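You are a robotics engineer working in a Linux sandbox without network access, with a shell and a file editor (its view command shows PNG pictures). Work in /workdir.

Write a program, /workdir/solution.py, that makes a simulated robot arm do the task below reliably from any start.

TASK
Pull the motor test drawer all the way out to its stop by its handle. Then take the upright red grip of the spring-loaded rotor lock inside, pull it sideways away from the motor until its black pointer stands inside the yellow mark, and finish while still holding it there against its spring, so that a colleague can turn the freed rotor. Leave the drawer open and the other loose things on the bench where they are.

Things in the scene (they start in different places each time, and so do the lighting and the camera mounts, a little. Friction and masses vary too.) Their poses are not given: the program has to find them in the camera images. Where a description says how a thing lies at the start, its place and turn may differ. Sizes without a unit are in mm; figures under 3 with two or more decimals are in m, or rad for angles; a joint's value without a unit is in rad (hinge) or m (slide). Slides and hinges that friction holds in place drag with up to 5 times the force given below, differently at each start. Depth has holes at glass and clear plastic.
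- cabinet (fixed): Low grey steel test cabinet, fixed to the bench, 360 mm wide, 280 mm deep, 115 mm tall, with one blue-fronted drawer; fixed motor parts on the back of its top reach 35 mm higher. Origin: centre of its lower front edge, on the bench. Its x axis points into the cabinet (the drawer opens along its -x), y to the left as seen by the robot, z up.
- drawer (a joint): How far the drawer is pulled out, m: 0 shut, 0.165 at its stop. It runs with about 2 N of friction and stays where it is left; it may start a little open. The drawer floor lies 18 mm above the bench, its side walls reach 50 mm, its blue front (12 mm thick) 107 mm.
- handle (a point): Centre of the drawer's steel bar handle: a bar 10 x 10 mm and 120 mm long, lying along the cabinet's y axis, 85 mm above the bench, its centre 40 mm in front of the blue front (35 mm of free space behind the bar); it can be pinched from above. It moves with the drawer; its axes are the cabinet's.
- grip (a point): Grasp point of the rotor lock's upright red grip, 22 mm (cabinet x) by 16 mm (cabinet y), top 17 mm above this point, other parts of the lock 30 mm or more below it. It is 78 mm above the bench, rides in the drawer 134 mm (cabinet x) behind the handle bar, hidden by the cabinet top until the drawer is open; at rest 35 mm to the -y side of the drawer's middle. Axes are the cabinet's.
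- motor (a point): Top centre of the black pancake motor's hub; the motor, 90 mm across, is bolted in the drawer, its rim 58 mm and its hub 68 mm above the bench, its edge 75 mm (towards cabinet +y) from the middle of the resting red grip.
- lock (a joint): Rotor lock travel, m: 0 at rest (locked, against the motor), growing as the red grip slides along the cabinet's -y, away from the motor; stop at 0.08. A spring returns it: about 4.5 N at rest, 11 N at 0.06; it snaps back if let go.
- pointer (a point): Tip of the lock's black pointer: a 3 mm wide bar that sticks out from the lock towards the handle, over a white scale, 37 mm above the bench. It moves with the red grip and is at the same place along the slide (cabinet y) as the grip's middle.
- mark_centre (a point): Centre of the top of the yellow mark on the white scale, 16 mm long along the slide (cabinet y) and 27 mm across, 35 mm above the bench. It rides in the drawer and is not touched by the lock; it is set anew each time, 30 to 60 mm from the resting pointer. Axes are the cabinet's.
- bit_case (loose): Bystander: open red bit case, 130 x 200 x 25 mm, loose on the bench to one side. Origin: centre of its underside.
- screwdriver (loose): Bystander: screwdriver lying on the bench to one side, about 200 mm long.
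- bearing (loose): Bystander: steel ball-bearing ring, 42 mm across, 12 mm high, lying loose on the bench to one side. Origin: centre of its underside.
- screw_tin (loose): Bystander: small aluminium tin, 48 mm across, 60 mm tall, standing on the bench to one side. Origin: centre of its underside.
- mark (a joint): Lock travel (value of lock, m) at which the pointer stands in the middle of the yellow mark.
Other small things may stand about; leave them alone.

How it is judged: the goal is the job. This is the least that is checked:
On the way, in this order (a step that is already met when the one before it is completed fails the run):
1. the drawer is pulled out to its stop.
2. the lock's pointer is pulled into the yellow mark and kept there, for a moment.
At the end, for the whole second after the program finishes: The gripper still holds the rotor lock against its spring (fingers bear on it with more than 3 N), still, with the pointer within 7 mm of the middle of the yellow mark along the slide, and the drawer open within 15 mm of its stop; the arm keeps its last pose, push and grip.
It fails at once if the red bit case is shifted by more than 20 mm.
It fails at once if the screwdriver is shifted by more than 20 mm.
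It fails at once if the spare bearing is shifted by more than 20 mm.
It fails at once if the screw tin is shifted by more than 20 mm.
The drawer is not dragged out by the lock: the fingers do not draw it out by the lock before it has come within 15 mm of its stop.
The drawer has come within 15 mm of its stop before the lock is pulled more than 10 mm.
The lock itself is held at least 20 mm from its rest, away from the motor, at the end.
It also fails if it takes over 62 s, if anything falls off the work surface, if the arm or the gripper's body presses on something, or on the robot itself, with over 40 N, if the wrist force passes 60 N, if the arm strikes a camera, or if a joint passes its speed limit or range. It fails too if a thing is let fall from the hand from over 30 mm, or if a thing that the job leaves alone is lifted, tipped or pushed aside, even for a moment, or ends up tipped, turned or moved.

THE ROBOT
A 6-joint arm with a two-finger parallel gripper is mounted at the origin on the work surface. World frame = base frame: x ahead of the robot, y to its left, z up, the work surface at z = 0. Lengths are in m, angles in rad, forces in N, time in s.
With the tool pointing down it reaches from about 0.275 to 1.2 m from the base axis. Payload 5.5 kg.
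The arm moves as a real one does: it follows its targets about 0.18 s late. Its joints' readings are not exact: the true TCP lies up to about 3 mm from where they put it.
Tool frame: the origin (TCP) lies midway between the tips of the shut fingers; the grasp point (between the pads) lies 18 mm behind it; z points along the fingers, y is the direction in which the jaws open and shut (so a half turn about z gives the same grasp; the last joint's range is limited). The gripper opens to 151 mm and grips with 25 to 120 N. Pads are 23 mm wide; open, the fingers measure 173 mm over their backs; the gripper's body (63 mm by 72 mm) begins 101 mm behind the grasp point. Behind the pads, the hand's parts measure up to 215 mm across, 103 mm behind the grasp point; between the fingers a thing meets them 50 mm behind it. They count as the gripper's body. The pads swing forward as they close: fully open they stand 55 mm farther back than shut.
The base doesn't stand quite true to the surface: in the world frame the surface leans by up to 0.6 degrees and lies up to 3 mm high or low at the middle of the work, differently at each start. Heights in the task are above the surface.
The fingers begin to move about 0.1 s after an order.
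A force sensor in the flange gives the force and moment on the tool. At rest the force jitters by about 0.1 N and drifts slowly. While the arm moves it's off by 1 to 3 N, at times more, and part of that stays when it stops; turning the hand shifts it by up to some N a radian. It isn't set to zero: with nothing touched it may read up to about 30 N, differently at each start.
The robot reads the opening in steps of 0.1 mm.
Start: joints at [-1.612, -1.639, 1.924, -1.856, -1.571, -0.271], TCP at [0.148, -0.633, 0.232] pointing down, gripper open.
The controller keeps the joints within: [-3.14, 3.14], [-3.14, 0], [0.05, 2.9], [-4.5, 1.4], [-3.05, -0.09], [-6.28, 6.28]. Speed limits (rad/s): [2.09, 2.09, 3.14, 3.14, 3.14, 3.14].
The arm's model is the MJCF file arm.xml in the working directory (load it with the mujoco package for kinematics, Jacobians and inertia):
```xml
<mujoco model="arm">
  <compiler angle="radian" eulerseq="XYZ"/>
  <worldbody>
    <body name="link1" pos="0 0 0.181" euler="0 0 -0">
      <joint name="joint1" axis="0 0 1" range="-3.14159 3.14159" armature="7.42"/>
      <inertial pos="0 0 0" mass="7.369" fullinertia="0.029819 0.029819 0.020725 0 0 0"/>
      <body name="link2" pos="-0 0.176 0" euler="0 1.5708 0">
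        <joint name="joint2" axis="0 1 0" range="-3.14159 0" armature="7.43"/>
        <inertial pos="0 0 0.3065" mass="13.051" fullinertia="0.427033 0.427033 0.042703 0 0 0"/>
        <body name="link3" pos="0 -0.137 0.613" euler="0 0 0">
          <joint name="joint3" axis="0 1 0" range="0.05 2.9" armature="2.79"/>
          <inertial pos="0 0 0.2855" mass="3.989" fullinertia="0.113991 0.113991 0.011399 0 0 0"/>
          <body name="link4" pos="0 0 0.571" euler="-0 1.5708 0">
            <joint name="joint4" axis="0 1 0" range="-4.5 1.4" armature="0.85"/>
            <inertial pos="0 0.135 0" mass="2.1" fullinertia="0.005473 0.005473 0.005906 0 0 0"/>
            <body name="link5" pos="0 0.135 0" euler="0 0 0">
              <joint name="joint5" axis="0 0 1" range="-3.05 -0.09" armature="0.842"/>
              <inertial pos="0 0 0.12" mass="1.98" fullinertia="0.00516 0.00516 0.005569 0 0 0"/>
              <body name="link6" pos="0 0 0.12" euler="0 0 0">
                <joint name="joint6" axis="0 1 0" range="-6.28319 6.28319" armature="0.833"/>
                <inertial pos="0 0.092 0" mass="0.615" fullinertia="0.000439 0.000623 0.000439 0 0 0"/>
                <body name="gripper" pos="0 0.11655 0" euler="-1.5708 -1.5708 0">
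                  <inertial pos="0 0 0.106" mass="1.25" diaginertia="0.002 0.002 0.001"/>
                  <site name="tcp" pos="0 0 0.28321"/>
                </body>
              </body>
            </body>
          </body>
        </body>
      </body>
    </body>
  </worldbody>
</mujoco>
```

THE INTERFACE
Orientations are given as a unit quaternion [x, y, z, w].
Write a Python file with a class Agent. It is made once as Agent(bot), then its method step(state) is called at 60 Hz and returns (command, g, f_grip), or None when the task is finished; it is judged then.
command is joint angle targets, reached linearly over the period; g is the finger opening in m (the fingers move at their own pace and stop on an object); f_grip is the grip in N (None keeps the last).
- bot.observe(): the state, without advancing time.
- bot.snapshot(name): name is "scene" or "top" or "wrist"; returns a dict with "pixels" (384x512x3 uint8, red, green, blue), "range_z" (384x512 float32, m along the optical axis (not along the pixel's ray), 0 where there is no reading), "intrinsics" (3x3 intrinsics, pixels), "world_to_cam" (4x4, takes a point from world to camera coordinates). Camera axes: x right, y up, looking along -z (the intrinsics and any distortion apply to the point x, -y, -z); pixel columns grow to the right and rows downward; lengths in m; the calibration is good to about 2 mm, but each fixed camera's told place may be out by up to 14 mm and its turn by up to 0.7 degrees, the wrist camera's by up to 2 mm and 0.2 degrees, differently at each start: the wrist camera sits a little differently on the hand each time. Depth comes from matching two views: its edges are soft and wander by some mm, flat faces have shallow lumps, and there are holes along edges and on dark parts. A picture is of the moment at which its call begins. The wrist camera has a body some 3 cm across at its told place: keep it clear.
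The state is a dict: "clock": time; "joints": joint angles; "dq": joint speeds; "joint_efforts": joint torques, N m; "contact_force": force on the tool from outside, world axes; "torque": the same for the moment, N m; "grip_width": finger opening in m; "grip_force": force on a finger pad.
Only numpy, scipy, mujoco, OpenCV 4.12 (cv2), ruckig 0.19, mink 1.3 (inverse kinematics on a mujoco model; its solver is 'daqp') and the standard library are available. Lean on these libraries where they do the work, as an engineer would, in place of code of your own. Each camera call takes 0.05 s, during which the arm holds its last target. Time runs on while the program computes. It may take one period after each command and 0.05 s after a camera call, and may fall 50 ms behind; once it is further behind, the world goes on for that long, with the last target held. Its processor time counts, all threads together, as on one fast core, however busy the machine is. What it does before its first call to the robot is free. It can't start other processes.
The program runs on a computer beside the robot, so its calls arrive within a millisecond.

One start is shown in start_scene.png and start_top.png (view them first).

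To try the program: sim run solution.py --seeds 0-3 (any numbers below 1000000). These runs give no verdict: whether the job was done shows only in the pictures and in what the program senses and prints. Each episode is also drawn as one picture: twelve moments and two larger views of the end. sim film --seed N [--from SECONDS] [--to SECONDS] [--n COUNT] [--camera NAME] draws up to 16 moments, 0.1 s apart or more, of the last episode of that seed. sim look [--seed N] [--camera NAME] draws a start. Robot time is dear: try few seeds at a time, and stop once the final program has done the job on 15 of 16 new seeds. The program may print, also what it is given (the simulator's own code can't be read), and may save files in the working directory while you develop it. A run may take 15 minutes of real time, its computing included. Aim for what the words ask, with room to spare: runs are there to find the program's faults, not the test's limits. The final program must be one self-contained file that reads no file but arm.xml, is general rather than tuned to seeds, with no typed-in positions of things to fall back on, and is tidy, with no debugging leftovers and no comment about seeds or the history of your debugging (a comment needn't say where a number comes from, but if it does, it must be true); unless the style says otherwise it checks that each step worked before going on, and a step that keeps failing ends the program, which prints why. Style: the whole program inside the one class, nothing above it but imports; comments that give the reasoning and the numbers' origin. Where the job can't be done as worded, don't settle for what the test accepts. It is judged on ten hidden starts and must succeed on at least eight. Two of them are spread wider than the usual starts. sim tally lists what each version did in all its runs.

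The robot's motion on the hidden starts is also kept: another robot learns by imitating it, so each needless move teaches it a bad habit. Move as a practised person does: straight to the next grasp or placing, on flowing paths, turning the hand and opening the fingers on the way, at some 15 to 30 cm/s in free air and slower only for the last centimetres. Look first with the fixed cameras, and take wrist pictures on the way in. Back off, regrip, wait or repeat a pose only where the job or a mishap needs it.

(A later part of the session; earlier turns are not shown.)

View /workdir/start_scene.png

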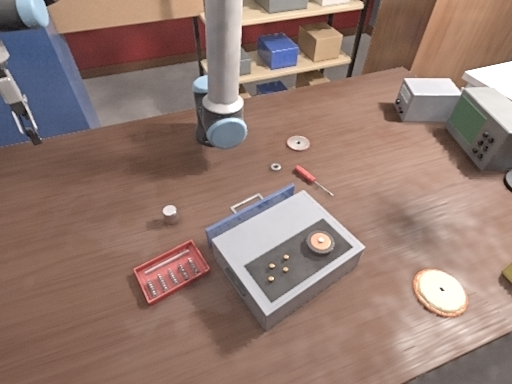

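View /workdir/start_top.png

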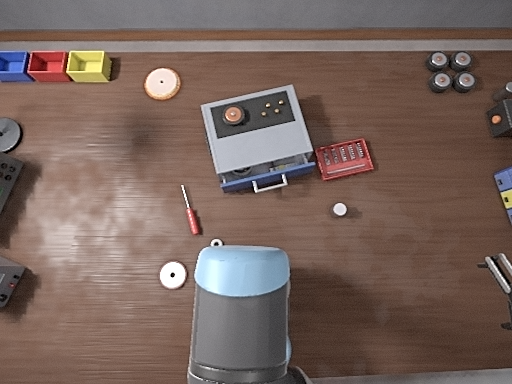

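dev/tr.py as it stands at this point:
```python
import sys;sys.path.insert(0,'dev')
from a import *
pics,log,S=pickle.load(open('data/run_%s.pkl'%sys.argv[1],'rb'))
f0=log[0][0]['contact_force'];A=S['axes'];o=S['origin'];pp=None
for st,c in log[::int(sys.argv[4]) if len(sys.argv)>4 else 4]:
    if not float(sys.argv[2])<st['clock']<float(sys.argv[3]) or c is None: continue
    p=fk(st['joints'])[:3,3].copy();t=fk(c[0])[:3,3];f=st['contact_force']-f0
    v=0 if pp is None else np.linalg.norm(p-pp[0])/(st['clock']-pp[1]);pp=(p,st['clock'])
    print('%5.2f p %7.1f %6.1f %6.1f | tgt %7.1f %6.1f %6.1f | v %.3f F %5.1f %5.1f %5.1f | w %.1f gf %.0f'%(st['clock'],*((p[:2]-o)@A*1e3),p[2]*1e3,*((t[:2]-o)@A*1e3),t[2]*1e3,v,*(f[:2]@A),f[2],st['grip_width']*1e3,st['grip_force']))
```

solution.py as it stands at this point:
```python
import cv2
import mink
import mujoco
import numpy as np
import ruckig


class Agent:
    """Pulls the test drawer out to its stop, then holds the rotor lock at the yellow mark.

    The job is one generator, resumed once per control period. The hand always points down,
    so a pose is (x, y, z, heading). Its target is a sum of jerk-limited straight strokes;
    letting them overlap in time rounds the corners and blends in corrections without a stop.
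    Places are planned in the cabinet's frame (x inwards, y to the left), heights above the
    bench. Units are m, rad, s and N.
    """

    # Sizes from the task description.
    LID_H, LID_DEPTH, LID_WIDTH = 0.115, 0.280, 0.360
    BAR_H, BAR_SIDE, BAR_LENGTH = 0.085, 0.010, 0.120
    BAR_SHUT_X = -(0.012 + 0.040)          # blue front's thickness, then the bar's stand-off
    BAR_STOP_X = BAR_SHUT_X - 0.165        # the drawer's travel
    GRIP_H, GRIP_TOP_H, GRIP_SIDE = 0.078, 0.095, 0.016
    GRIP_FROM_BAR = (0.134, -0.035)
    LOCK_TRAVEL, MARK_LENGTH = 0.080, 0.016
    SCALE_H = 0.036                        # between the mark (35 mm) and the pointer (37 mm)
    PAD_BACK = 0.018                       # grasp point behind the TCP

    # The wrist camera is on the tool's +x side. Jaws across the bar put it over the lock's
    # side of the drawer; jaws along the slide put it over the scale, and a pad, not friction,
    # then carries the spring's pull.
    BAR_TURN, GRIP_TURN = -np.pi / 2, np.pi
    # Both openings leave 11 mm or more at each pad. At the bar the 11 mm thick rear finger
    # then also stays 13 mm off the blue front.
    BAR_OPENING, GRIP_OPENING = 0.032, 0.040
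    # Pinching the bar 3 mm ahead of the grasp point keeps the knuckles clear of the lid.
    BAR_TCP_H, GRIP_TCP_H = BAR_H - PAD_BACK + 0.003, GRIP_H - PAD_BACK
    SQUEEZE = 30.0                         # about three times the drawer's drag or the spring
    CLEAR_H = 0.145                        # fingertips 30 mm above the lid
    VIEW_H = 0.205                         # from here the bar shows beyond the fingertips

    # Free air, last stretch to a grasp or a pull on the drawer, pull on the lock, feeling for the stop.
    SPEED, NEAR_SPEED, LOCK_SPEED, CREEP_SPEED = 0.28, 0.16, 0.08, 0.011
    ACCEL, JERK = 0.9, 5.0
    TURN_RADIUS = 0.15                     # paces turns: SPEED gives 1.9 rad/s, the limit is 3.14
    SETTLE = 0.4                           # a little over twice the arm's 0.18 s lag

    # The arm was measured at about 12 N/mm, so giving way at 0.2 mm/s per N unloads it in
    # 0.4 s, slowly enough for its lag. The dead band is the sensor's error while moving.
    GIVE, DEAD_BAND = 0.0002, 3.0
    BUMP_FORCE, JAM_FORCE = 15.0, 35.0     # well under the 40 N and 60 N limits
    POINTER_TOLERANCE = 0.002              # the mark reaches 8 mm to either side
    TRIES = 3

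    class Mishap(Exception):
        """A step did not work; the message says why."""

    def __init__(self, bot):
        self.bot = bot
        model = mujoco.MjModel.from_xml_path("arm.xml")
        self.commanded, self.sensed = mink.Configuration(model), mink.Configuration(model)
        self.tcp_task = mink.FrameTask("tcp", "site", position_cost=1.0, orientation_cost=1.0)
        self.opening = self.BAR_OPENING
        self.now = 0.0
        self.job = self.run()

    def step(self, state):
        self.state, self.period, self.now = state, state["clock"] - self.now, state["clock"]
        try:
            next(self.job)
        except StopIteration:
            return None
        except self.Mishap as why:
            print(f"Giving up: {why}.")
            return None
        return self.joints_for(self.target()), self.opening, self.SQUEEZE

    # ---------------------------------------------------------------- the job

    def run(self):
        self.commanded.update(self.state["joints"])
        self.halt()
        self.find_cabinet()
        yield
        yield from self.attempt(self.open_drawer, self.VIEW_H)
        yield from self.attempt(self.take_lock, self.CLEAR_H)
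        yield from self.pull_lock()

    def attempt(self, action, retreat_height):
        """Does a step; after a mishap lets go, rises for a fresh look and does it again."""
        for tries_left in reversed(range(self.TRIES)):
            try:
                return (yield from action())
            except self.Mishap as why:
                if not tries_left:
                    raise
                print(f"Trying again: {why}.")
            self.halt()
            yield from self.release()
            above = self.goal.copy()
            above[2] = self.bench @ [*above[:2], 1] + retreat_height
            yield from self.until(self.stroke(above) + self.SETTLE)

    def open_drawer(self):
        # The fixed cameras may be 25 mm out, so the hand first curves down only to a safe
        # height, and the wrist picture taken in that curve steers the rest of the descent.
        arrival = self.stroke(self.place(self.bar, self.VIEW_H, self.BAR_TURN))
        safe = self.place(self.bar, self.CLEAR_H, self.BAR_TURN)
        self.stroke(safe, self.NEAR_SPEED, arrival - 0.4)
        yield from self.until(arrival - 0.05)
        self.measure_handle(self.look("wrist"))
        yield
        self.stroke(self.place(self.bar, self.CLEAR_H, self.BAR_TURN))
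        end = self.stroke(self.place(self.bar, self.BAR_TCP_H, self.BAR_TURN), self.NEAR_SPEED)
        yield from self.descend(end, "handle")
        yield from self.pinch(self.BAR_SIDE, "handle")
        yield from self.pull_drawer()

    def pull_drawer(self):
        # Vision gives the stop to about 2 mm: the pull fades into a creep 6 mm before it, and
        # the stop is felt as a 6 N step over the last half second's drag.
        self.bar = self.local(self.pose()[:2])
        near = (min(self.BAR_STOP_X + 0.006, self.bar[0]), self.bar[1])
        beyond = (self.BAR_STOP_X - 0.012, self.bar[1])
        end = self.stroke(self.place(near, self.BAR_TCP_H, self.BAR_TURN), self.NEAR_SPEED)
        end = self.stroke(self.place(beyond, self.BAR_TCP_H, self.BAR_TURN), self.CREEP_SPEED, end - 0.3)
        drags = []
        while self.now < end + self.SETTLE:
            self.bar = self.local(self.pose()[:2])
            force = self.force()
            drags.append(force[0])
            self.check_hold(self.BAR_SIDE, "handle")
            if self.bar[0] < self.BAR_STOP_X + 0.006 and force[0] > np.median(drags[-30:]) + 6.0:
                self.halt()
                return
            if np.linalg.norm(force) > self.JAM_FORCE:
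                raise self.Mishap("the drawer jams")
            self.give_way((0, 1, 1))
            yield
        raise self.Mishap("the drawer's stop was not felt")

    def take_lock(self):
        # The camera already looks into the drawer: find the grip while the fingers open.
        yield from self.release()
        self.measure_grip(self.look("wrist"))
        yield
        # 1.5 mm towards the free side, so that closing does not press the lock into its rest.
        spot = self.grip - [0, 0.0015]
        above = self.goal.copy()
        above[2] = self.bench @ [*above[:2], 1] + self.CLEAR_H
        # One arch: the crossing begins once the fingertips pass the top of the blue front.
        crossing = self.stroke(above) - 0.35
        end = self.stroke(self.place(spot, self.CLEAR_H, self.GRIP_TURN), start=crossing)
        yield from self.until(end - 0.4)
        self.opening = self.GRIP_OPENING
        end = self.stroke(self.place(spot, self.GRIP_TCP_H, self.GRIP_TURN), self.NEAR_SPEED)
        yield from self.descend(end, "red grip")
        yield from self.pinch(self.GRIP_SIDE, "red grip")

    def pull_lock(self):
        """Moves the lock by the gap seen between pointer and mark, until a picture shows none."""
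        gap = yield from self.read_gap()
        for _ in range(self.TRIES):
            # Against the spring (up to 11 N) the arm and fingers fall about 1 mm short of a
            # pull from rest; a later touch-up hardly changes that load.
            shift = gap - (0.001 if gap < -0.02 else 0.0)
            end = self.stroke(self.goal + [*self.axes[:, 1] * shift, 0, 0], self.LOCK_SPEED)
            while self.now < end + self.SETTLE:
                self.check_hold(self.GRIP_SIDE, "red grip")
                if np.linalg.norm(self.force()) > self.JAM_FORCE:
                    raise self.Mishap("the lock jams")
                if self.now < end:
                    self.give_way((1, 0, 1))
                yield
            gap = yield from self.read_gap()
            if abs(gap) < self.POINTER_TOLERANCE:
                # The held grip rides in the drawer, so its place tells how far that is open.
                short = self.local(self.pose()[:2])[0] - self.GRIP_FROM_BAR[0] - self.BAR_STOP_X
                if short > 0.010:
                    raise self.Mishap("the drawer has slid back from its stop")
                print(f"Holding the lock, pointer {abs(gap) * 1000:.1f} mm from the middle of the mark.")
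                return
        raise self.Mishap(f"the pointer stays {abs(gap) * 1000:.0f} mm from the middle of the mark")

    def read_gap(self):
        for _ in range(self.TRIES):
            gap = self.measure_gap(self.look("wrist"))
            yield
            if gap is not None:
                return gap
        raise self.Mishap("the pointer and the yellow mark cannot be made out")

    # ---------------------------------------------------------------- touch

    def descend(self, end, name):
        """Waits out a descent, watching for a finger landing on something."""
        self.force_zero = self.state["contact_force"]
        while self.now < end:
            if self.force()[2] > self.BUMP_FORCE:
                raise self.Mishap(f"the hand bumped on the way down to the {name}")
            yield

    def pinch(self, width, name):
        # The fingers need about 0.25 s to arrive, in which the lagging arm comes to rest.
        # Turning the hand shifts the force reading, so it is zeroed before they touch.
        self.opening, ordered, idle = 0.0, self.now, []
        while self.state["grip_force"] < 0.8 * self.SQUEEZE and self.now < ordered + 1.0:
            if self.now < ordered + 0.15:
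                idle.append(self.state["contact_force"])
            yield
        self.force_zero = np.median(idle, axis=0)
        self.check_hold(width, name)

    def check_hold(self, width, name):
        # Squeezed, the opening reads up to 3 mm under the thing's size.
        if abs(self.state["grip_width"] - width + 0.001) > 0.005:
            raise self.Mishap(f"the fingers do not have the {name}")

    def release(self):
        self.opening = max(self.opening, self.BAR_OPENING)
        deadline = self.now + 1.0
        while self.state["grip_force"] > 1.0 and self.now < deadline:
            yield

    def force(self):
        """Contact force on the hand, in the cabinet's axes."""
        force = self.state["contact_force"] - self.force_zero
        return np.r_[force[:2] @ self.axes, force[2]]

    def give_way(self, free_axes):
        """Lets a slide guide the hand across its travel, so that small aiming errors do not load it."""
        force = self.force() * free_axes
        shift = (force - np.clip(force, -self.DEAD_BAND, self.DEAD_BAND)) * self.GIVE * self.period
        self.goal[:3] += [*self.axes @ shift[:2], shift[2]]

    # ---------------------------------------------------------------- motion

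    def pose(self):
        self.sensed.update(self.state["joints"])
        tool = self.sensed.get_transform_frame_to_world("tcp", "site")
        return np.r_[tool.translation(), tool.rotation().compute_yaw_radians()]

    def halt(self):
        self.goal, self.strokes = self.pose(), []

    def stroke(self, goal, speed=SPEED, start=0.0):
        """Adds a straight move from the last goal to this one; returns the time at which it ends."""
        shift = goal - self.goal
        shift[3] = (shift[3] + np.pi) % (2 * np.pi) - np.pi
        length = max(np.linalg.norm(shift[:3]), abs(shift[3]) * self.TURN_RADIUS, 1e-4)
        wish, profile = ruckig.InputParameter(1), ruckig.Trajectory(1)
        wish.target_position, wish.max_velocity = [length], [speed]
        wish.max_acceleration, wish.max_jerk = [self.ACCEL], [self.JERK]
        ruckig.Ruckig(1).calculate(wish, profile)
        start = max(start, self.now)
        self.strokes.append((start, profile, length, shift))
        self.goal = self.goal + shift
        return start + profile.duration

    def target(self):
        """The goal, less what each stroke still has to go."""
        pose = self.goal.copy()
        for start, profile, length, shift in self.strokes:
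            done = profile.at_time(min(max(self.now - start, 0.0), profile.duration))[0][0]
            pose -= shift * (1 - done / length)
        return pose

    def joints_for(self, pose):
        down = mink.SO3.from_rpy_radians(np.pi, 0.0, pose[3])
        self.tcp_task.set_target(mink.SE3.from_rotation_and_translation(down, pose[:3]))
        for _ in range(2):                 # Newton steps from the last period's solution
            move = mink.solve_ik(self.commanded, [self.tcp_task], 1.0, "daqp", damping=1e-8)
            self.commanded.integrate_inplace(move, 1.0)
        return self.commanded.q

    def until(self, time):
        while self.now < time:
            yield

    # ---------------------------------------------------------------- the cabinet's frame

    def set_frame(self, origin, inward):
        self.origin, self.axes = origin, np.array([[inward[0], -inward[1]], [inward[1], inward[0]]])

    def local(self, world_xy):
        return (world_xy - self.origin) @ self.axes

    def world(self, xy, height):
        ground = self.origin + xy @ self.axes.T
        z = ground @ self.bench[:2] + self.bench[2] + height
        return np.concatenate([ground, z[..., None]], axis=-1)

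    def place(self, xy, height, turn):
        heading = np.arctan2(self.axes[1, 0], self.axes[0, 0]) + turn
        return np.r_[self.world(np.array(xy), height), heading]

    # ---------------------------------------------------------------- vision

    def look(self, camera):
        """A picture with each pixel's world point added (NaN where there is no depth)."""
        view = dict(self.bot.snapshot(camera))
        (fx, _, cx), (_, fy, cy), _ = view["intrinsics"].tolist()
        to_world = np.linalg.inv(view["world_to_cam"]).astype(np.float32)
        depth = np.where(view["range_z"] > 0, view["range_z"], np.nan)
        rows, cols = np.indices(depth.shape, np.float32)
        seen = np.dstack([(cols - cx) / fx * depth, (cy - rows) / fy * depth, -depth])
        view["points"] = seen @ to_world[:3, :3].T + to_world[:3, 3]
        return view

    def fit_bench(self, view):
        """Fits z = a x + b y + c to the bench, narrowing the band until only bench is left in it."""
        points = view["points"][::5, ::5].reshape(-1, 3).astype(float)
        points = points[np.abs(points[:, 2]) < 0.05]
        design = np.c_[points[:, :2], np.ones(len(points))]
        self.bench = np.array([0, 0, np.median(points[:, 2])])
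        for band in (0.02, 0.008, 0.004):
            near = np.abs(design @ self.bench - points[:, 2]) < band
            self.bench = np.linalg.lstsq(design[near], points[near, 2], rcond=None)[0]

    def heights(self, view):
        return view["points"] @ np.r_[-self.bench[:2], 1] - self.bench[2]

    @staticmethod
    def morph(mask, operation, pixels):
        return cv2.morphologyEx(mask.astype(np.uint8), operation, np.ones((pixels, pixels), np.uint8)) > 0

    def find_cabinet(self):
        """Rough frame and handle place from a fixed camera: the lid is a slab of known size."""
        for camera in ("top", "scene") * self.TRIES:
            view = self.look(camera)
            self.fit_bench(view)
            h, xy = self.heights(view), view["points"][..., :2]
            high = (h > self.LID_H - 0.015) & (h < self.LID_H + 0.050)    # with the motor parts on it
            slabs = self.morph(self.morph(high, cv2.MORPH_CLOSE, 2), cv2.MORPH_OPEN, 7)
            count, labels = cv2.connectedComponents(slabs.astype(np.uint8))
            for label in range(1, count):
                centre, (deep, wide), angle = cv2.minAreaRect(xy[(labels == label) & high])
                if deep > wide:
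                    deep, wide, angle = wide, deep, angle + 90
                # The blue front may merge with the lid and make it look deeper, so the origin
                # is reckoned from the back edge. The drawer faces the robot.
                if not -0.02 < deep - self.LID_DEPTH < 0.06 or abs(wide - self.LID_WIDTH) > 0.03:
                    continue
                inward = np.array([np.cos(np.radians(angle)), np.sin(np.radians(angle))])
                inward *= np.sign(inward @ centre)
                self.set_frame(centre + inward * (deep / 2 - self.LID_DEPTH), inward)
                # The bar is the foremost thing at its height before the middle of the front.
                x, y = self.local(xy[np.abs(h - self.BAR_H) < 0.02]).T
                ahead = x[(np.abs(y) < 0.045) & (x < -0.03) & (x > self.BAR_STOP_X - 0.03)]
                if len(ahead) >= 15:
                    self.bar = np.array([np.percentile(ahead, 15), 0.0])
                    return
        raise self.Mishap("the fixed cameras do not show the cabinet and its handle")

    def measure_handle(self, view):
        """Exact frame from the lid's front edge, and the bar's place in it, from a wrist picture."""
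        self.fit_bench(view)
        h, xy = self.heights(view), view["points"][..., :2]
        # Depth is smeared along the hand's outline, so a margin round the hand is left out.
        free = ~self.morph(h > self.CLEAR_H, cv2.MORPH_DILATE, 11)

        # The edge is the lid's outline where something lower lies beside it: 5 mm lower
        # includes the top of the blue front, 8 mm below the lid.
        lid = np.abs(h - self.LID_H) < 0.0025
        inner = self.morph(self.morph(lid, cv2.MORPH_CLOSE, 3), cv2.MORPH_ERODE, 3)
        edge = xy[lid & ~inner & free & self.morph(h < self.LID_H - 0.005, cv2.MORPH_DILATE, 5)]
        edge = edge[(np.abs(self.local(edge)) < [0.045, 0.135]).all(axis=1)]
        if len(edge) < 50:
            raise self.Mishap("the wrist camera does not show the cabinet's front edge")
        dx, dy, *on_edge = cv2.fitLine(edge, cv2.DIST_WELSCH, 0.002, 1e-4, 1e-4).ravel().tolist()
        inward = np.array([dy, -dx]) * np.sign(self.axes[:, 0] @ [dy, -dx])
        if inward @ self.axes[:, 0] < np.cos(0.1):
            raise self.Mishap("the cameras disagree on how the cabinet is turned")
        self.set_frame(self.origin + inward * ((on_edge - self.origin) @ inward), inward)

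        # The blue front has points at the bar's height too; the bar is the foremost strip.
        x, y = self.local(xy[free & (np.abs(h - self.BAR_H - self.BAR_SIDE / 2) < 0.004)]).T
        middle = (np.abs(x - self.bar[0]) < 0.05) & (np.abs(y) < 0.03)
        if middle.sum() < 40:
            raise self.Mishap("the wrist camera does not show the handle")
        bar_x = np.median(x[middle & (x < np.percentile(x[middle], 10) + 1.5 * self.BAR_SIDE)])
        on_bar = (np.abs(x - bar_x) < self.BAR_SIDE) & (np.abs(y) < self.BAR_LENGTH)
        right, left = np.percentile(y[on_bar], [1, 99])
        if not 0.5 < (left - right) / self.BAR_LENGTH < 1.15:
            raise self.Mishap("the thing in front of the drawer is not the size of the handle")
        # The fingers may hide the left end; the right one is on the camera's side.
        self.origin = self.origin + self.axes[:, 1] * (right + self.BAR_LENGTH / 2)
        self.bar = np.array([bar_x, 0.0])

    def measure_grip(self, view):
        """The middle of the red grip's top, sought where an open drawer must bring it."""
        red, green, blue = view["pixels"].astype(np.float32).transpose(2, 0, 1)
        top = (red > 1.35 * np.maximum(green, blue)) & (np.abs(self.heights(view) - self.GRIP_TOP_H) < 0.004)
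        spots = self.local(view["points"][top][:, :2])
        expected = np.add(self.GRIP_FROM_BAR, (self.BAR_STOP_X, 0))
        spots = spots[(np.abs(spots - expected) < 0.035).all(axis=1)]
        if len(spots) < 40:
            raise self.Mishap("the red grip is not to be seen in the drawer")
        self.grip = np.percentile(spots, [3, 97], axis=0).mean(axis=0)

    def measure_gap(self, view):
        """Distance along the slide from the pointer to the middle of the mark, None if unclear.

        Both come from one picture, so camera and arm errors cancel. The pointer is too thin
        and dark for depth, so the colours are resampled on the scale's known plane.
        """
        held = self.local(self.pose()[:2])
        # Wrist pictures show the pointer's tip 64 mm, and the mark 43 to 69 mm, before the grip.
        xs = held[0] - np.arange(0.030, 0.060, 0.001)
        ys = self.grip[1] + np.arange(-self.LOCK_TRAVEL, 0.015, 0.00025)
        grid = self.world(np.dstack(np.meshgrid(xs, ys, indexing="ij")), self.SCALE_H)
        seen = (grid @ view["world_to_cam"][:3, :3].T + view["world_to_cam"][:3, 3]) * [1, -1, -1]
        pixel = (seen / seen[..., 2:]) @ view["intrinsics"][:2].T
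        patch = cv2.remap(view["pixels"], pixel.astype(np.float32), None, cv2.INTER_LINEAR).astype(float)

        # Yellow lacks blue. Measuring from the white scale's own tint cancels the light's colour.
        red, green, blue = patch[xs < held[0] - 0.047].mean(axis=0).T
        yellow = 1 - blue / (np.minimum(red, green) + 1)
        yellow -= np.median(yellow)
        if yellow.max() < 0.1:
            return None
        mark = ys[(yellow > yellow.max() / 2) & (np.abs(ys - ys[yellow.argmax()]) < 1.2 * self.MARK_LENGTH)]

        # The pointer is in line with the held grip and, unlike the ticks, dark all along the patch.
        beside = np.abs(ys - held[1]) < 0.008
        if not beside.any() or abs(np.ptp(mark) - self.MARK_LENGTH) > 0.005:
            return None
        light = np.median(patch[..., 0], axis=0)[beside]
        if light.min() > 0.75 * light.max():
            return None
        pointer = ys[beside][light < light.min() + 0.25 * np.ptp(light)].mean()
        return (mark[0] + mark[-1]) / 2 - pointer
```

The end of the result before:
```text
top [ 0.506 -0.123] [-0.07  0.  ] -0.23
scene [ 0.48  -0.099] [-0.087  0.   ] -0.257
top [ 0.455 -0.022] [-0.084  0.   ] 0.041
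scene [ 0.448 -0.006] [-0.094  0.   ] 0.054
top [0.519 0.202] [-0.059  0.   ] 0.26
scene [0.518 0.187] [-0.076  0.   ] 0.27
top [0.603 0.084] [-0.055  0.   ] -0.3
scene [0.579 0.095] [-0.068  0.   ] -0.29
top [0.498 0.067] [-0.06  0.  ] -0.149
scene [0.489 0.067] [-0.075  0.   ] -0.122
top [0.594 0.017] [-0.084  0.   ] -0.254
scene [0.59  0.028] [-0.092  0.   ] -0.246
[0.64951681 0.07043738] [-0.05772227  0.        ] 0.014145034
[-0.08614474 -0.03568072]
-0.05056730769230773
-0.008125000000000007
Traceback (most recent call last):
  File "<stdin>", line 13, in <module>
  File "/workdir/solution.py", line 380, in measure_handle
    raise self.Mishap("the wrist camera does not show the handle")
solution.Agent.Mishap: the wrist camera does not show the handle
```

```bash
cd /workdir; sed -i 's/middle = (np.abs(x - self.bar\[0\]) < 0.05) \& (np.abs(y) < 0.03)/around = (np.abs(x - self.bar[0]) < 0.05) \& (np.abs(y) < 0.07)/; s/if middle.sum() < 40/if around.sum() < 40/; s/x\[middle & (x < np.percentile(x\[middle\]/x[around \& (x < np.percentile(x[around]/' solution.py; grep -n around solution.py; cat solution.py dev/wrap.py > dev/logged.py; sim run dev/logged.py --seeds 0-3
```

```text
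378:        around = (np.abs(x - self.bar[0]) < 0.05) & (np.abs(y) < 0.07)
379:        if around.sum() < 40:
381:        bar_x = np.median(x[around & (x < np.percentile(x[around], 10) + 1.5 * self.BAR_SIDE)])
seed 0: ran (12.17 s)
  peaks (forces smoothed over 0.04 s; joint_speed as a share of its limit): {'wrist_N': 22.79, 'joint_speed': 0.55}
  printed:
    coarse err [-8.1  3.5] yaw -16.6 d 0.84 origin [0.65  0.071] open 5.6
    stop err [-0.9  0.1] grip err [-2.2 -0.9]
    gap -48.1 F [-3.4  4.5 10.4] w 15.1
    gap -0.8 F [ 1.6 10.6  0.2] w 15.0
    Holding the lock, pointer 0.8 mm from the middle of the mark.
    log 4192
seed 1: ran (12.45 s)
  peaks (forces smoothed over 0.04 s; joint_speed as a share of its limit): {'wrist_N': 25.98, 'joint_speed': 0.59}
  printed:
    coarse err [ 11.7 -16. ] yaw 15.2 d 0.10 origin [0.593 0.203] open 11.9
    stop err [-2.5 -0.5] grip err [-0.8 -1.6]
    gap -42.0 F [-7.9  4.  15.1] w 15.1
    gap -0.4 F [3.7 9.9 1.3] w 15.0
    Holding the lock, pointer 0.4 mm from the middle of the mark.
    log 1010
seed 2: ran (11.32 s)
  peaks (forces smoothed over 0.04 s; joint_speed as a share of its limit): {'wrist_N': 22.38, 'joint_speed': 0.61}
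  printed:
    coarse err [-10.1   4.2] yaw -14.3 d -1.00 origin [ 0.567 -0.137] open 21.0
    stop err [-1.  -0.6] grip err [-1.5 -1. ]
    gap -54.9 F [-3.6  3.7 13. ] w 15.2
    gap -0.8 F [ 4.5 11.4 -0.8] w 15.1
    Holding the lock, pointer 0.8 mm from the middle of the mark.
    log 0317
seed 3: ran (11.2 s)
  peaks (forces smoothed over 0.04 s; joint_speed as a share of its limit): {'wrist_N': 23.41, 'joint_speed': 0.63}
  printed:
    coarse err [-5.3 11.3] yaw 2.7 d 0.39 origin [ 0.54  -0.006] open 38.6
    stop err [-0.8 -0.1] grip err [-1.6 -1. ]
    gap -35.3 F [-7.8  4.3 15.9] w 15.1
    gap -1.1 F [2.5 9.3 2.7] w 15.0
    Holding the lock, pointer 1.1 mm from the middle of the mark.
    log 3689
seed 0 drawn, picture: /workdir/pics/film_14_0.png
seed 1 drawn, picture: /workdir/pics/film_14_1.png
seed 2 drawn, picture: /workdir/pics/film_14_2.png
seed 3 drawn, picture: /workdir/pics/film_14_3.png
4 run
```

View /workdir/pics/film_14_2.png

```bash
cd /workdir; python dev/tr.py 1010 3.2 14 4
```

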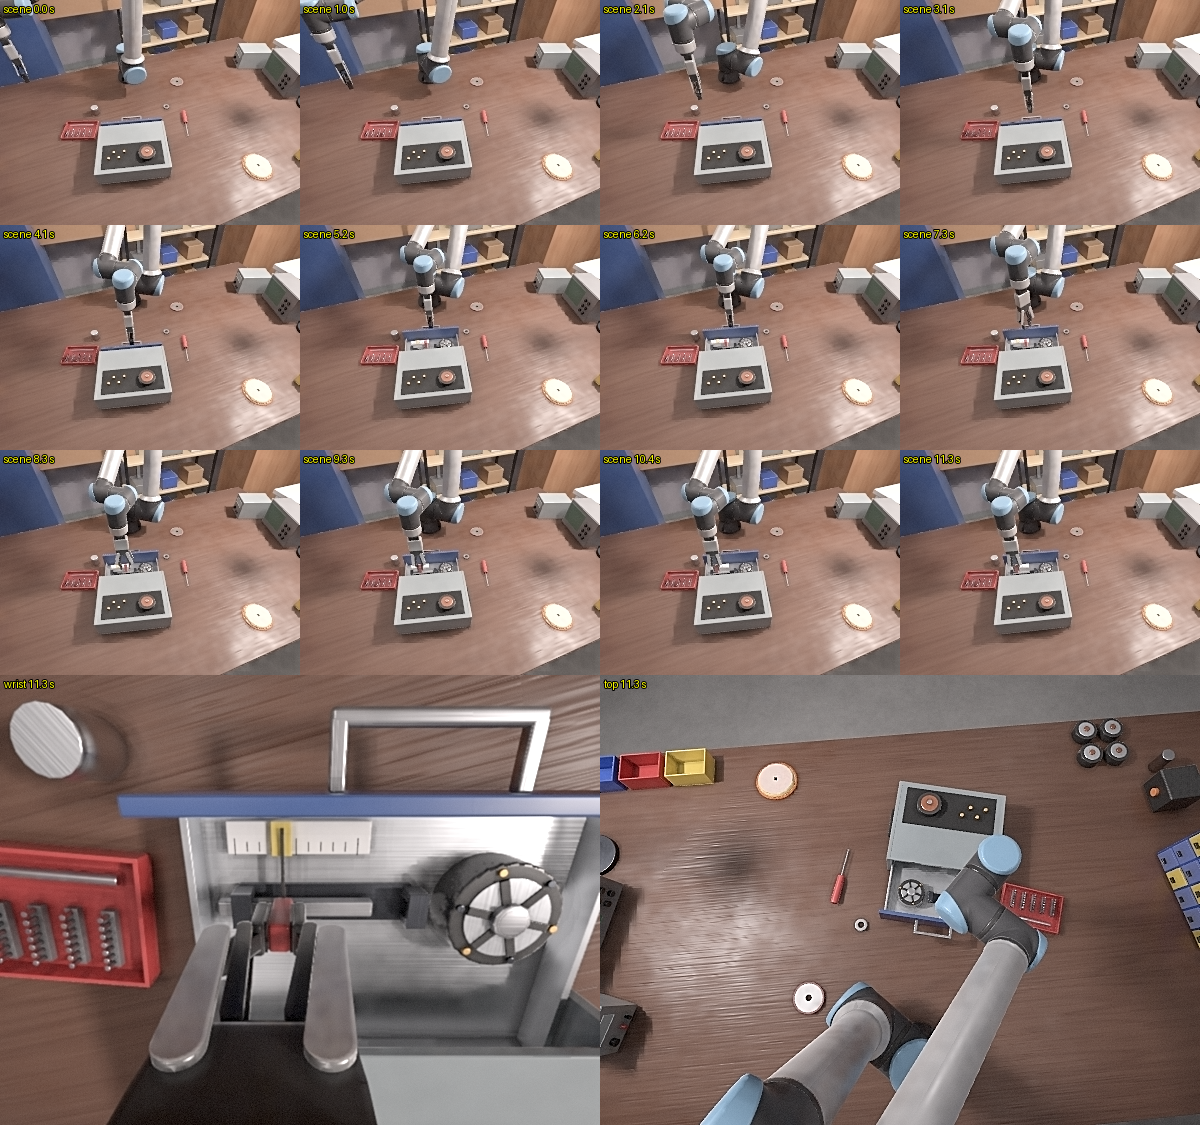

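```text
 3.25 p  -161.5  -94.4  207.4 | tgt  -128.9  -52.6  205.4 | v 0.000 F   1.3   0.6  -1.1 | w 32.0 gf 0
 3.32 p  -149.8  -79.9  206.8 | tgt  -117.1  -38.1  204.8 | v 0.280 F  -0.1   0.4  -0.3 | w 32.0 gf 0
 3.38 p  -138.0  -65.5  206.2 | tgt  -105.4  -23.7  204.2 | v 0.280 F  -0.4  -0.9  -0.3 | w 32.0 gf 0
 3.45 p  -126.2  -51.0  205.7 | tgt   -94.4  -10.2  203.6 | v 0.280 F   0.3   0.6   0.6 | w 32.0 gf 0
 3.52 p  -114.6  -36.7  205.1 | tgt   -85.0    1.2  202.4 | v 0.276 F  -0.7   1.0   0.1 | w 32.0 gf 0
 3.58 p  -103.6  -23.0  204.4 | tgt   -78.1    9.7  199.3 | v 0.264 F   0.2   0.8  -1.2 | w 32.0 gf 0
 3.65 p   -93.7  -10.8  203.2 | tgt   -73.7   15.2  193.0 | v 0.237 F   0.6   1.2  -0.4 | w 32.0 gf 0
 3.72 p   -85.5   -0.6  200.6 | tgt   -71.6   17.7  183.9 | v 0.200 F   1.1   1.3   0.8 | w 32.0 gf 0
 3.78 p   -79.4    7.1  195.9 | tgt   -71.0   18.5  173.4 | v 0.163 F   1.5   1.8   1.1 | w 32.0 gf 0
 3.90 p   -73.8   14.6  183.9 | tgt   -70.9   18.4  155.5 | v 0.130 F  -0.2   1.2   2.1 | w 32.0 gf 0
 3.97 p   -72.0   16.4  174.9 | tgt   -70.5   17.3  146.9 | v 0.140 F   0.4   0.9  -0.6 | w 32.0 gf 0
 4.03 p   -71.3   17.2  164.7 | tgt   -69.3   14.1  139.5 | v 0.155 F   0.3   1.7  -0.8 | w 32.0 gf 0
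 4.10 p   -70.7   16.7  155.2 | tgt   -67.5    9.4  131.6 | v 0.143 F  -0.0   1.3  -0.9 | w 32.0 gf 0
 4.17 p   -69.7   14.8  146.6 | tgt   -65.7    4.7  122.5 | v 0.133 F  -0.2   1.2   0.0 | w 32.0 gf 0
 4.23 p   -68.3   11.6  138.1 | tgt   -64.4    1.4  112.5 | v 0.137 F   0.4  -0.0  -0.1 | w 32.0 gf 0
 4.30 p   -66.7    7.9  129.3 | tgt   -64.0    0.1  102.0 | v 0.145 F   0.7   0.3   0.4 | w 32.0 gf 0
 4.37 p   -65.4    4.7  119.9 | tgt   -63.9    0.0   91.4 | v 0.151 F   0.7  -0.5   1.3 | w 32.0 gf 0
 4.43 p   -64.5    2.5  109.9 | tgt   -63.9    0.0   81.9 | v 0.154 F   0.5  -0.5   0.4 | w 32.0 gf 0
 4.50 p   -64.1    1.2   99.8 | tgt   -63.9    0.0   75.0 | v 0.153 F   0.9   0.1   0.8 | w 32.0 gf 0
 4.57 p   -64.0    0.6   90.3 | tgt   -63.9    0.0   71.5 | v 0.143 F   1.2   0.1  -0.5 | w 32.0 gf 0
 4.63 p   -64.0    0.3   82.6 | tgt   -63.9   -0.0   70.4 | v 0.117 F   1.4  -0.0  -0.7 | w 32.0 gf 0
 4.70 p   -64.1    0.2   77.1 | tgt   -63.9   -0.0   70.4 | v 0.082 F   0.2  -0.1  -1.2 | w 32.0 gf 0
 4.77 p   -64.2    0.1   73.8 | tgt   -63.9   -0.0   70.4 | v 0.050 F   0.6   0.8  -0.3 | w 32.0 gf 0
 4.83 p   -64.1    0.1   72.0 | tgt   -63.9   -0.0   70.4 | v 0.026 F   0.6   0.4   0.3 | w 25.6 gf 0
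 4.90 p   -64.0    0.0   71.2 | tgt   -63.9   -0.0   70.4 | v 0.013 F   0.4   0.2   0.6 | w 15.0 gf 0
 4.97 p   -63.7   -0.0   71.2 | tgt   -63.9   -0.0   70.5 | v 0.005 F  -3.8   1.4  17.0 | w 7.8 gf 37
 5.03 p   -63.6   -0.0   71.1 | tgt   -64.4   -0.0   70.6 | v 0.001 F  -6.9   2.1  15.5 | w 7.8 gf 36
 5.10 p   -63.7   -0.0   71.1 | tgt   -66.7   -0.0   70.8 | v 0.001 F  -4.8   2.3  12.9 | w 7.8 gf 35
 5.17 p   -63.9   -0.0   71.2 | tgt   -72.3   -0.0   70.9 | v 0.004 F   9.3   1.7  -3.2 | w 7.8 gf 33
 5.23 p   -65.5   -0.0   71.2 | tgt   -81.0   -0.0   71.0 | v 0.024 F  11.2   2.6  -5.0 | w 7.8 gf 33
 5.30 p   -69.6   -0.0   71.3 | tgt   -91.3   -0.0   71.1 | v 0.061 F  11.0   1.6  -5.9 | w 7.8 gf 32
 5.37 p   -76.1   -0.0   71.3 | tgt  -102.0   -0.0   71.1 | v 0.098 F  10.9   1.6  -6.9 | w 7.8 gf 32
 5.43 p   -84.5   -0.0   71.4 | tgt  -112.6   -0.0   71.2 | v 0.125 F  10.3   0.7  -7.8 | w 7.8 gf 32
 5.50 p   -93.9   -0.1   71.5 | tgt  -123.3   -0.0   71.2 | v 0.142 F   9.8   0.4  -7.1 | w 7.8 gf 32
 5.57 p  -104.0   -0.1   71.6 | tgt  -134.0   -0.0   71.3 | v 0.151 F  11.2   0.7  -6.1 | w 7.8 gf 32
 5.63 p  -114.3   -0.2   71.7 | tgt  -144.6   -0.0   71.4 | v 0.155 F  10.3   0.7  -6.1 | w 7.8 gf 32
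 5.70 p  -124.8   -0.2   71.9 | tgt  -155.3   -0.0   71.4 | v 0.157 F   9.2  -0.3  -6.3 | w 7.8 gf 32
 5.77 p  -135.4   -0.2   72.0 | tgt  -166.0   -0.0   71.5 | v 0.158 F   9.5   0.0  -5.7 | w 7.8 gf 33
 5.83 p  -146.0   -0.3   72.1 | tgt  -176.6   -0.0   71.6 | v 0.159 F   9.9  -0.2  -5.0 | w 7.8 gf 33
 5.90 p  -156.6   -0.3   72.2 | tgt  -187.3   -0.0   71.7 | v 0.159 F   9.2   0.2  -4.7 | w 7.8 gf 33
 5.97 p  -167.2   -0.4   72.4 | tgt  -197.2   -0.0   71.8 | v 0.159 F   8.4  -0.6  -4.4 | w 7.8 gf 33
 6.03 p  -177.7   -0.4   72.5 | tgt  -205.6   -0.0   71.8 | v 0.158 F   9.1  -2.0  -2.2 | w 7.8 gf 33
 6.10 p  -187.7   -0.4   72.6 | tgt  -210.7   -0.0   71.9 | v 0.150 F   8.1  -1.0  -2.0 | w 7.8 gf 33
 6.17 p  -196.4   -0.5   72.7 | tgt  -212.9   -0.0   71.9 | v 0.130 F   7.0  -2.6   0.3 | w 7.8 gf 33
 6.23 p  -202.8   -0.5   72.9 | tgt  -213.9   -0.0   71.9 | v 0.097 F   7.1  -1.6   2.3 | w 7.8 gf 34
 6.30 p  -207.1   -0.5   72.9 | tgt  -214.6   -0.0   71.9 | v 0.065 F   7.2  -2.2   2.6 | w 7.8 gf 34
 6.37 p  -209.8   -0.5   72.9 | tgt  -215.3   -0.0   71.9 | v 0.040 F   7.3  -2.6   2.6 | w 7.8 gf 34
 6.43 p  -211.6   -0.5   73.0 | tgt  -216.1   -0.0   72.0 | v 0.026 F   8.5  -1.8   3.5 | w 7.8 gf 34
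 6.50 p  -212.8   -0.5   73.0 | tgt  -216.8   -0.0   72.0 | v 0.019 F   8.7  -2.9   3.2 | w 7.8 gf 34
 6.57 p  -213.8   -0.5   73.0 | tgt  -217.5   -0.0   72.0 | v 0.015 F   9.1  -2.2   3.2 | w 7.8 gf 34
 6.63 p  -214.7   -0.5   73.0 | tgt  -218.3   -0.0   72.0 | v 0.013 F   9.2  -2.5   3.3 | w 7.8 gf 34
 6.70 p  -215.5   -0.5   73.0 | tgt  -219.0   -0.0   72.0 | v 0.012 F   8.4  -2.7   3.5 | w 7.8 gf 34
 6.77 p  -216.2   -0.5   73.0 | tgt  -219.7   -0.0   72.0 | v 0.012 F   8.7  -2.8   3.6 | w 7.8 gf 34
 6.83 p  -217.0   -0.5   73.0 | tgt  -220.5   -0.0   72.1 | v 0.011 F   8.7  -2.4   2.8 | w 7.8 gf 34
 6.90 p  -217.8   -0.5   73.0 | tgt  -221.2   -0.0   72.1 | v 0.011 F   8.8  -2.5   2.7 | w 7.8 gf 34
 6.97 p  -218.5   -0.5   73.1 | tgt  -221.9   -0.0   72.1 | v 0.011 F   9.1  -2.6   3.4 | w 7.8 gf 34
 7.03 p  -219.2   -0.5   73.1 | tgt  -222.7   -0.0   72.1 | v 0.011 F   9.4  -3.0   2.8 | w 7.8 gf 34
 7.10 p  -219.6   -0.5   73.1 | tgt  -219.5   -0.5   73.1 | v 0.006 F  23.8  -4.8 -13.7 | w 7.8 gf 32
 7.17 p  -219.5   -0.6   73.1 | tgt  -219.5   -0.5   73.1 | v 0.002 F  20.9  -3.8 -15.4 | w 7.8 gf 31
 7.28 p  -220.1   -0.4   72.8 | tgt  -219.5   -0.5   73.1 | v 0.006 F   0.6  -0.1  -0.0 | w 24.7 gf 0
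 7.35 p  -219.9   -0.5   72.9 | tgt  -219.5   -0.5   73.6 | v 0.005 F   0.2  -0.2   0.1 | w 31.8 gf 0
 7.42 p  -219.7   -0.5   73.1 | tgt  -219.5   -0.5   75.9 | v 0.004 F   0.1  -0.0  -0.1 | w 32.0 gf 0
 7.48 p  -219.7   -0.5   73.6 | tgt  -219.5   -0.5   81.5 | v 0.008 F   0.2   0.3  -0.3 | w 32.0 gf 0
 7.55 p  -219.7   -0.5   75.5 | tgt  -219.5   -0.5   90.8 | v 0.027 F  -0.0   0.0  -1.1 | w 32.0 gf 0
 7.62 p  -219.8   -0.5   79.6 | tgt  -219.5   -0.5  102.4 | v 0.061 F  -0.0   0.6  -2.1 | w 32.0 gf 0
 7.68 p  -219.8   -0.5   86.3 | tgt  -219.5   -0.5  115.0 | v 0.102 F   0.3  -0.7  -0.8 | w 32.0 gf 0
 7.75 p  -219.6   -0.5   95.5 | tgt  -219.5   -0.6  126.9 | v 0.138 F  -0.0  -0.8   0.2 | w 32.0 gf 0
 7.82 p  -219.4   -0.6  106.3 | tgt  -218.7   -0.8  136.8 | v 0.161 F  -0.5   0.6   0.9 | w 32.0 gf 0
 7.88 p  -219.0   -0.7  117.3 | tgt  -216.5   -1.4  143.2 | v 0.166 F   0.3   0.2  -0.2 | w 32.0 gf 0
 7.95 p  -218.3   -0.9  127.4 | tgt  -212.1   -2.7  146.1 | v 0.152 F   0.9  -0.1   1.5 | w 32.0 gf 0
 8.02 p  -216.5   -1.4  135.4 | tgt  -205.4   -4.6  146.8 | v 0.122 F  -0.4   1.0   1.5 | w 32.0 gf 0
 8.08 p  -213.3   -2.3  140.7 | tgt  -196.7   -7.1  146.7 | v 0.094 F  -1.0   0.6   1.1 | w 32.0 gf 0
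 8.15 p  -208.2   -3.8  143.7 | tgt  -186.7  -10.0  146.6 | v 0.092 F  -0.8   0.1   0.7 | w 32.0 gf 0
 8.22 p  -201.4   -5.7  145.3 | tgt  -176.2  -13.0  146.5 | v 0.109 F  -0.8   1.1  -1.4 | w 32.0 gf 0
 8.28 p  -193.0   -8.1  146.1 | tgt  -165.6  -16.0  146.4 | v 0.131 F  -1.9   0.8   0.9 | w 32.0 gf 0
 8.35 p  -183.6  -10.8  146.5 | tgt  -155.1  -19.0  146.3 | v 0.146 F  -2.7   0.4   0.0 | w 32.0 gf 0
 8.42 p  -173.7  -13.7  146.6 | tgt  -144.5  -22.0  146.2 | v 0.155 F  -1.6   0.1   0.9 | w 32.0 gf 0
 8.48 p  -163.4  -16.6  146.7 | tgt  -134.0  -25.1  146.1 | v 0.160 F  -1.4   0.4  -0.7 | w 32.0 gf 0
 8.55 p  -153.0  -19.6  146.6 | tgt  -123.4  -28.1  146.0 | v 0.162 F  -2.8   1.1   0.3 | w 32.0 gf 0
 8.62 p  -142.6  -22.6  146.6 | tgt  -113.1  -31.0  145.9 | v 0.163 F  -2.7   1.2  -1.1 | w 32.0 gf 0
 8.68 p  -132.1  -25.6  146.5 | tgt  -103.7  -33.7  145.8 | v 0.164 F  -2.9   0.8  -0.9 | w 32.0 gf 0
 8.75 p  -121.8  -28.6  146.3 | tgt   -96.2  -35.9  144.5 | v 0.160 F  -3.1   0.9   0.1 | w 33.5 gf 0
 8.82 p  -112.2  -31.3  146.0 | tgt   -90.9  -37.4  140.6 | v 0.150 F  -3.6   0.1   0.4 | w 39.9 gf 0
 8.88 p  -103.8  -33.7  144.9 | tgt   -87.8  -38.3  133.3 | v 0.132 F  -3.8   0.7   0.5 | w 40.0 gf 0
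 8.95 p   -97.1  -35.7  141.9 | tgt   -86.6  -38.6  123.6 | v 0.114 F  -3.9   1.9   0.4 | w 40.0 gf 0
 9.02 p   -92.3  -37.0  136.6 | tgt   -86.4  -38.7  113.0 | v 0.109 F  -4.0   0.7   0.3 | w 40.0 gf 0
 9.08 p   -89.3  -37.9  129.1 | tgt   -86.3  -38.7  102.3 | v 0.122 F  -3.4   1.0   0.7 | w 40.0 gf 0
 9.15 p   -87.8  -38.3  119.9 | tgt   -86.3  -38.7   91.6 | v 0.139 F  -3.7   1.7   1.2 | w 40.0 gf 0
 9.22 p   -86.9  -38.6  110.1 | tgt   -86.3  -38.7   81.1 | v 0.148 F  -3.9   2.2   0.9 | w 40.0 gf 0
 9.28 p   -86.4  -38.7   99.9 | tgt   -86.3  -38.7   71.7 | v 0.154 F  -3.8   2.6   0.5 | w 40.0 gf 0
 9.35 p   -86.3  -38.7   89.6 | tgt   -86.3  -38.7   65.0 | v 0.154 F  -4.7   1.7   0.0 | w 40.0 gf 0
 9.42 p   -86.3  -38.7   80.1 | tgt   -86.3  -38.7   61.7 | v 0.142 F  -4.4   2.3  -1.0 | w 40.0 gf 0
 9.48 p   -86.3  -38.7   72.5 | tgt   -86.3  -38.7   60.7 | v 0.115 F  -4.0   2.0  -1.0 | w 40.0 gf 0
 9.55 p   -86.5  -38.6   67.1 | tgt   -86.3  -38.7   60.7 | v 0.081 F  -3.9   2.7  -0.6 | w 40.0 gf 0
 9.62 p   -86.6  -38.6   64.0 | tgt   -86.3  -38.7   60.7 | v 0.047 F  -4.4   2.6   0.0 | w 40.0 gf 0
 9.68 p   -86.5  -38.6   62.3 | tgt   -86.3  -38.7   60.7 | v 0.025 F  -4.0   2.0  -0.1 | w 33.7 gf 0
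 9.75 p   -86.5  -38.7   61.5 | tgt   -86.3  -38.7   60.7 | v 0.012 F  -4.3   2.3   0.7 | w 23.1 gf 0
 9.82 p   -86.2  -38.5   61.3 | tgt   -86.3  -38.7   60.7 | v 0.005 F -12.1   6.3  14.9 | w 15.1 gf 29
 9.93 p   -86.1  -38.5   61.3 | tgt   -86.5  -38.8   61.0 | v 0.001 F -12.1   7.2  16.7 | w 15.1 gf 30
10.00 p   -86.1  -38.6   61.3 | tgt   -86.5  -40.0   61.2 | v 0.001 F -10.9   6.9  13.9 | w 15.1 gf 29
10.07 p   -86.2  -38.8   61.4 | tgt   -86.6  -43.5   61.3 | v 0.003 F  -8.2   7.7  10.0 | w 15.1 gf 29
10.13 p   -86.2  -39.7   61.4 | tgt   -86.6  -48.6   61.4 | v 0.015 F  -5.5   7.8   6.6 | w 15.0 gf 29
10.20 p   -86.2  -42.0   61.4 | tgt   -86.6  -53.9   61.4 | v 0.035 F  -3.0   8.2   3.7 | w 15.0 gf 29
10.27 p   -86.3  -45.6   61.5 | tgt   -86.6  -59.2   61.4 | v 0.053 F  -2.2   8.1   2.0 | w 15.0 gf 29
10.33 p   -86.3  -50.0   61.5 | tgt   -86.6  -64.6   61.4 | v 0.066 F  -1.9   8.7   0.9 | w 15.0 gf 29
10.40 p   -86.3  -54.8   61.5 | tgt   -86.6  -69.9   61.4 | v 0.072 F  -1.6   9.3   0.9 | w 15.0 gf 29
10.47 p   -86.3  -59.9   61.4 | tgt   -86.6  -75.2   61.4 | v 0.076 F  -1.4  10.0   1.0 | w 15.0 gf 29
10.53 p   -86.3  -65.0   61.4 | tgt   -86.6  -79.4   61.4 | v 0.077 F  -1.9  10.6   0.4 | w 15.0 gf 30
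10.60 p   -86.3  -70.0   61.4 | tgt   -86.6  -81.4   61.4 | v 0.075 F  -0.8  10.5   0.6 | w 15.0 gf 30
10.67 p   -86.3  -74.3   61.4 | tgt   -86.6  -81.7   61.4 | v 0.064 F  -1.9  10.9   1.3 | w 15.0 gf 30
10.73 p   -86.3  -77.3   61.4 | tgt   -86.6  -81.7   61.4 | v 0.045 F  -1.4  10.7   1.1 | w 15.0 gf 30
10.80 p   -86.3  -79.0   61.4 | tgt   -86.6  -81.7   61.4 | v 0.026 F  -1.2  11.4   1.2 | w 15.0 gf 30
10.87 p   -86.3  -80.0   61.4 | tgt   -86.6  -81.7   61.4 | v 0.014 F  -0.8  11.8   0.9 | w 15.0 gf 30
10.93 p   -86.3  -80.4   61.4 | tgt   -86.6  -81.7   61.4 | v 0.007 F  -0.7  11.6   0.8 | w 15.0 gf 30
11.00 p   -86.3  -80.7   61.4 | tgt   -86.6  -81.7   61.4 | v 0.003 F  -0.5  11.6   0.7 | w 15.0 gf 30
11.07 p   -86.3  -80.8   61.4 | tgt   -86.6  -81.7   61.4 | v 0.002 F  -0.3  12.0   0.7 | w 15.0 gf 30
```

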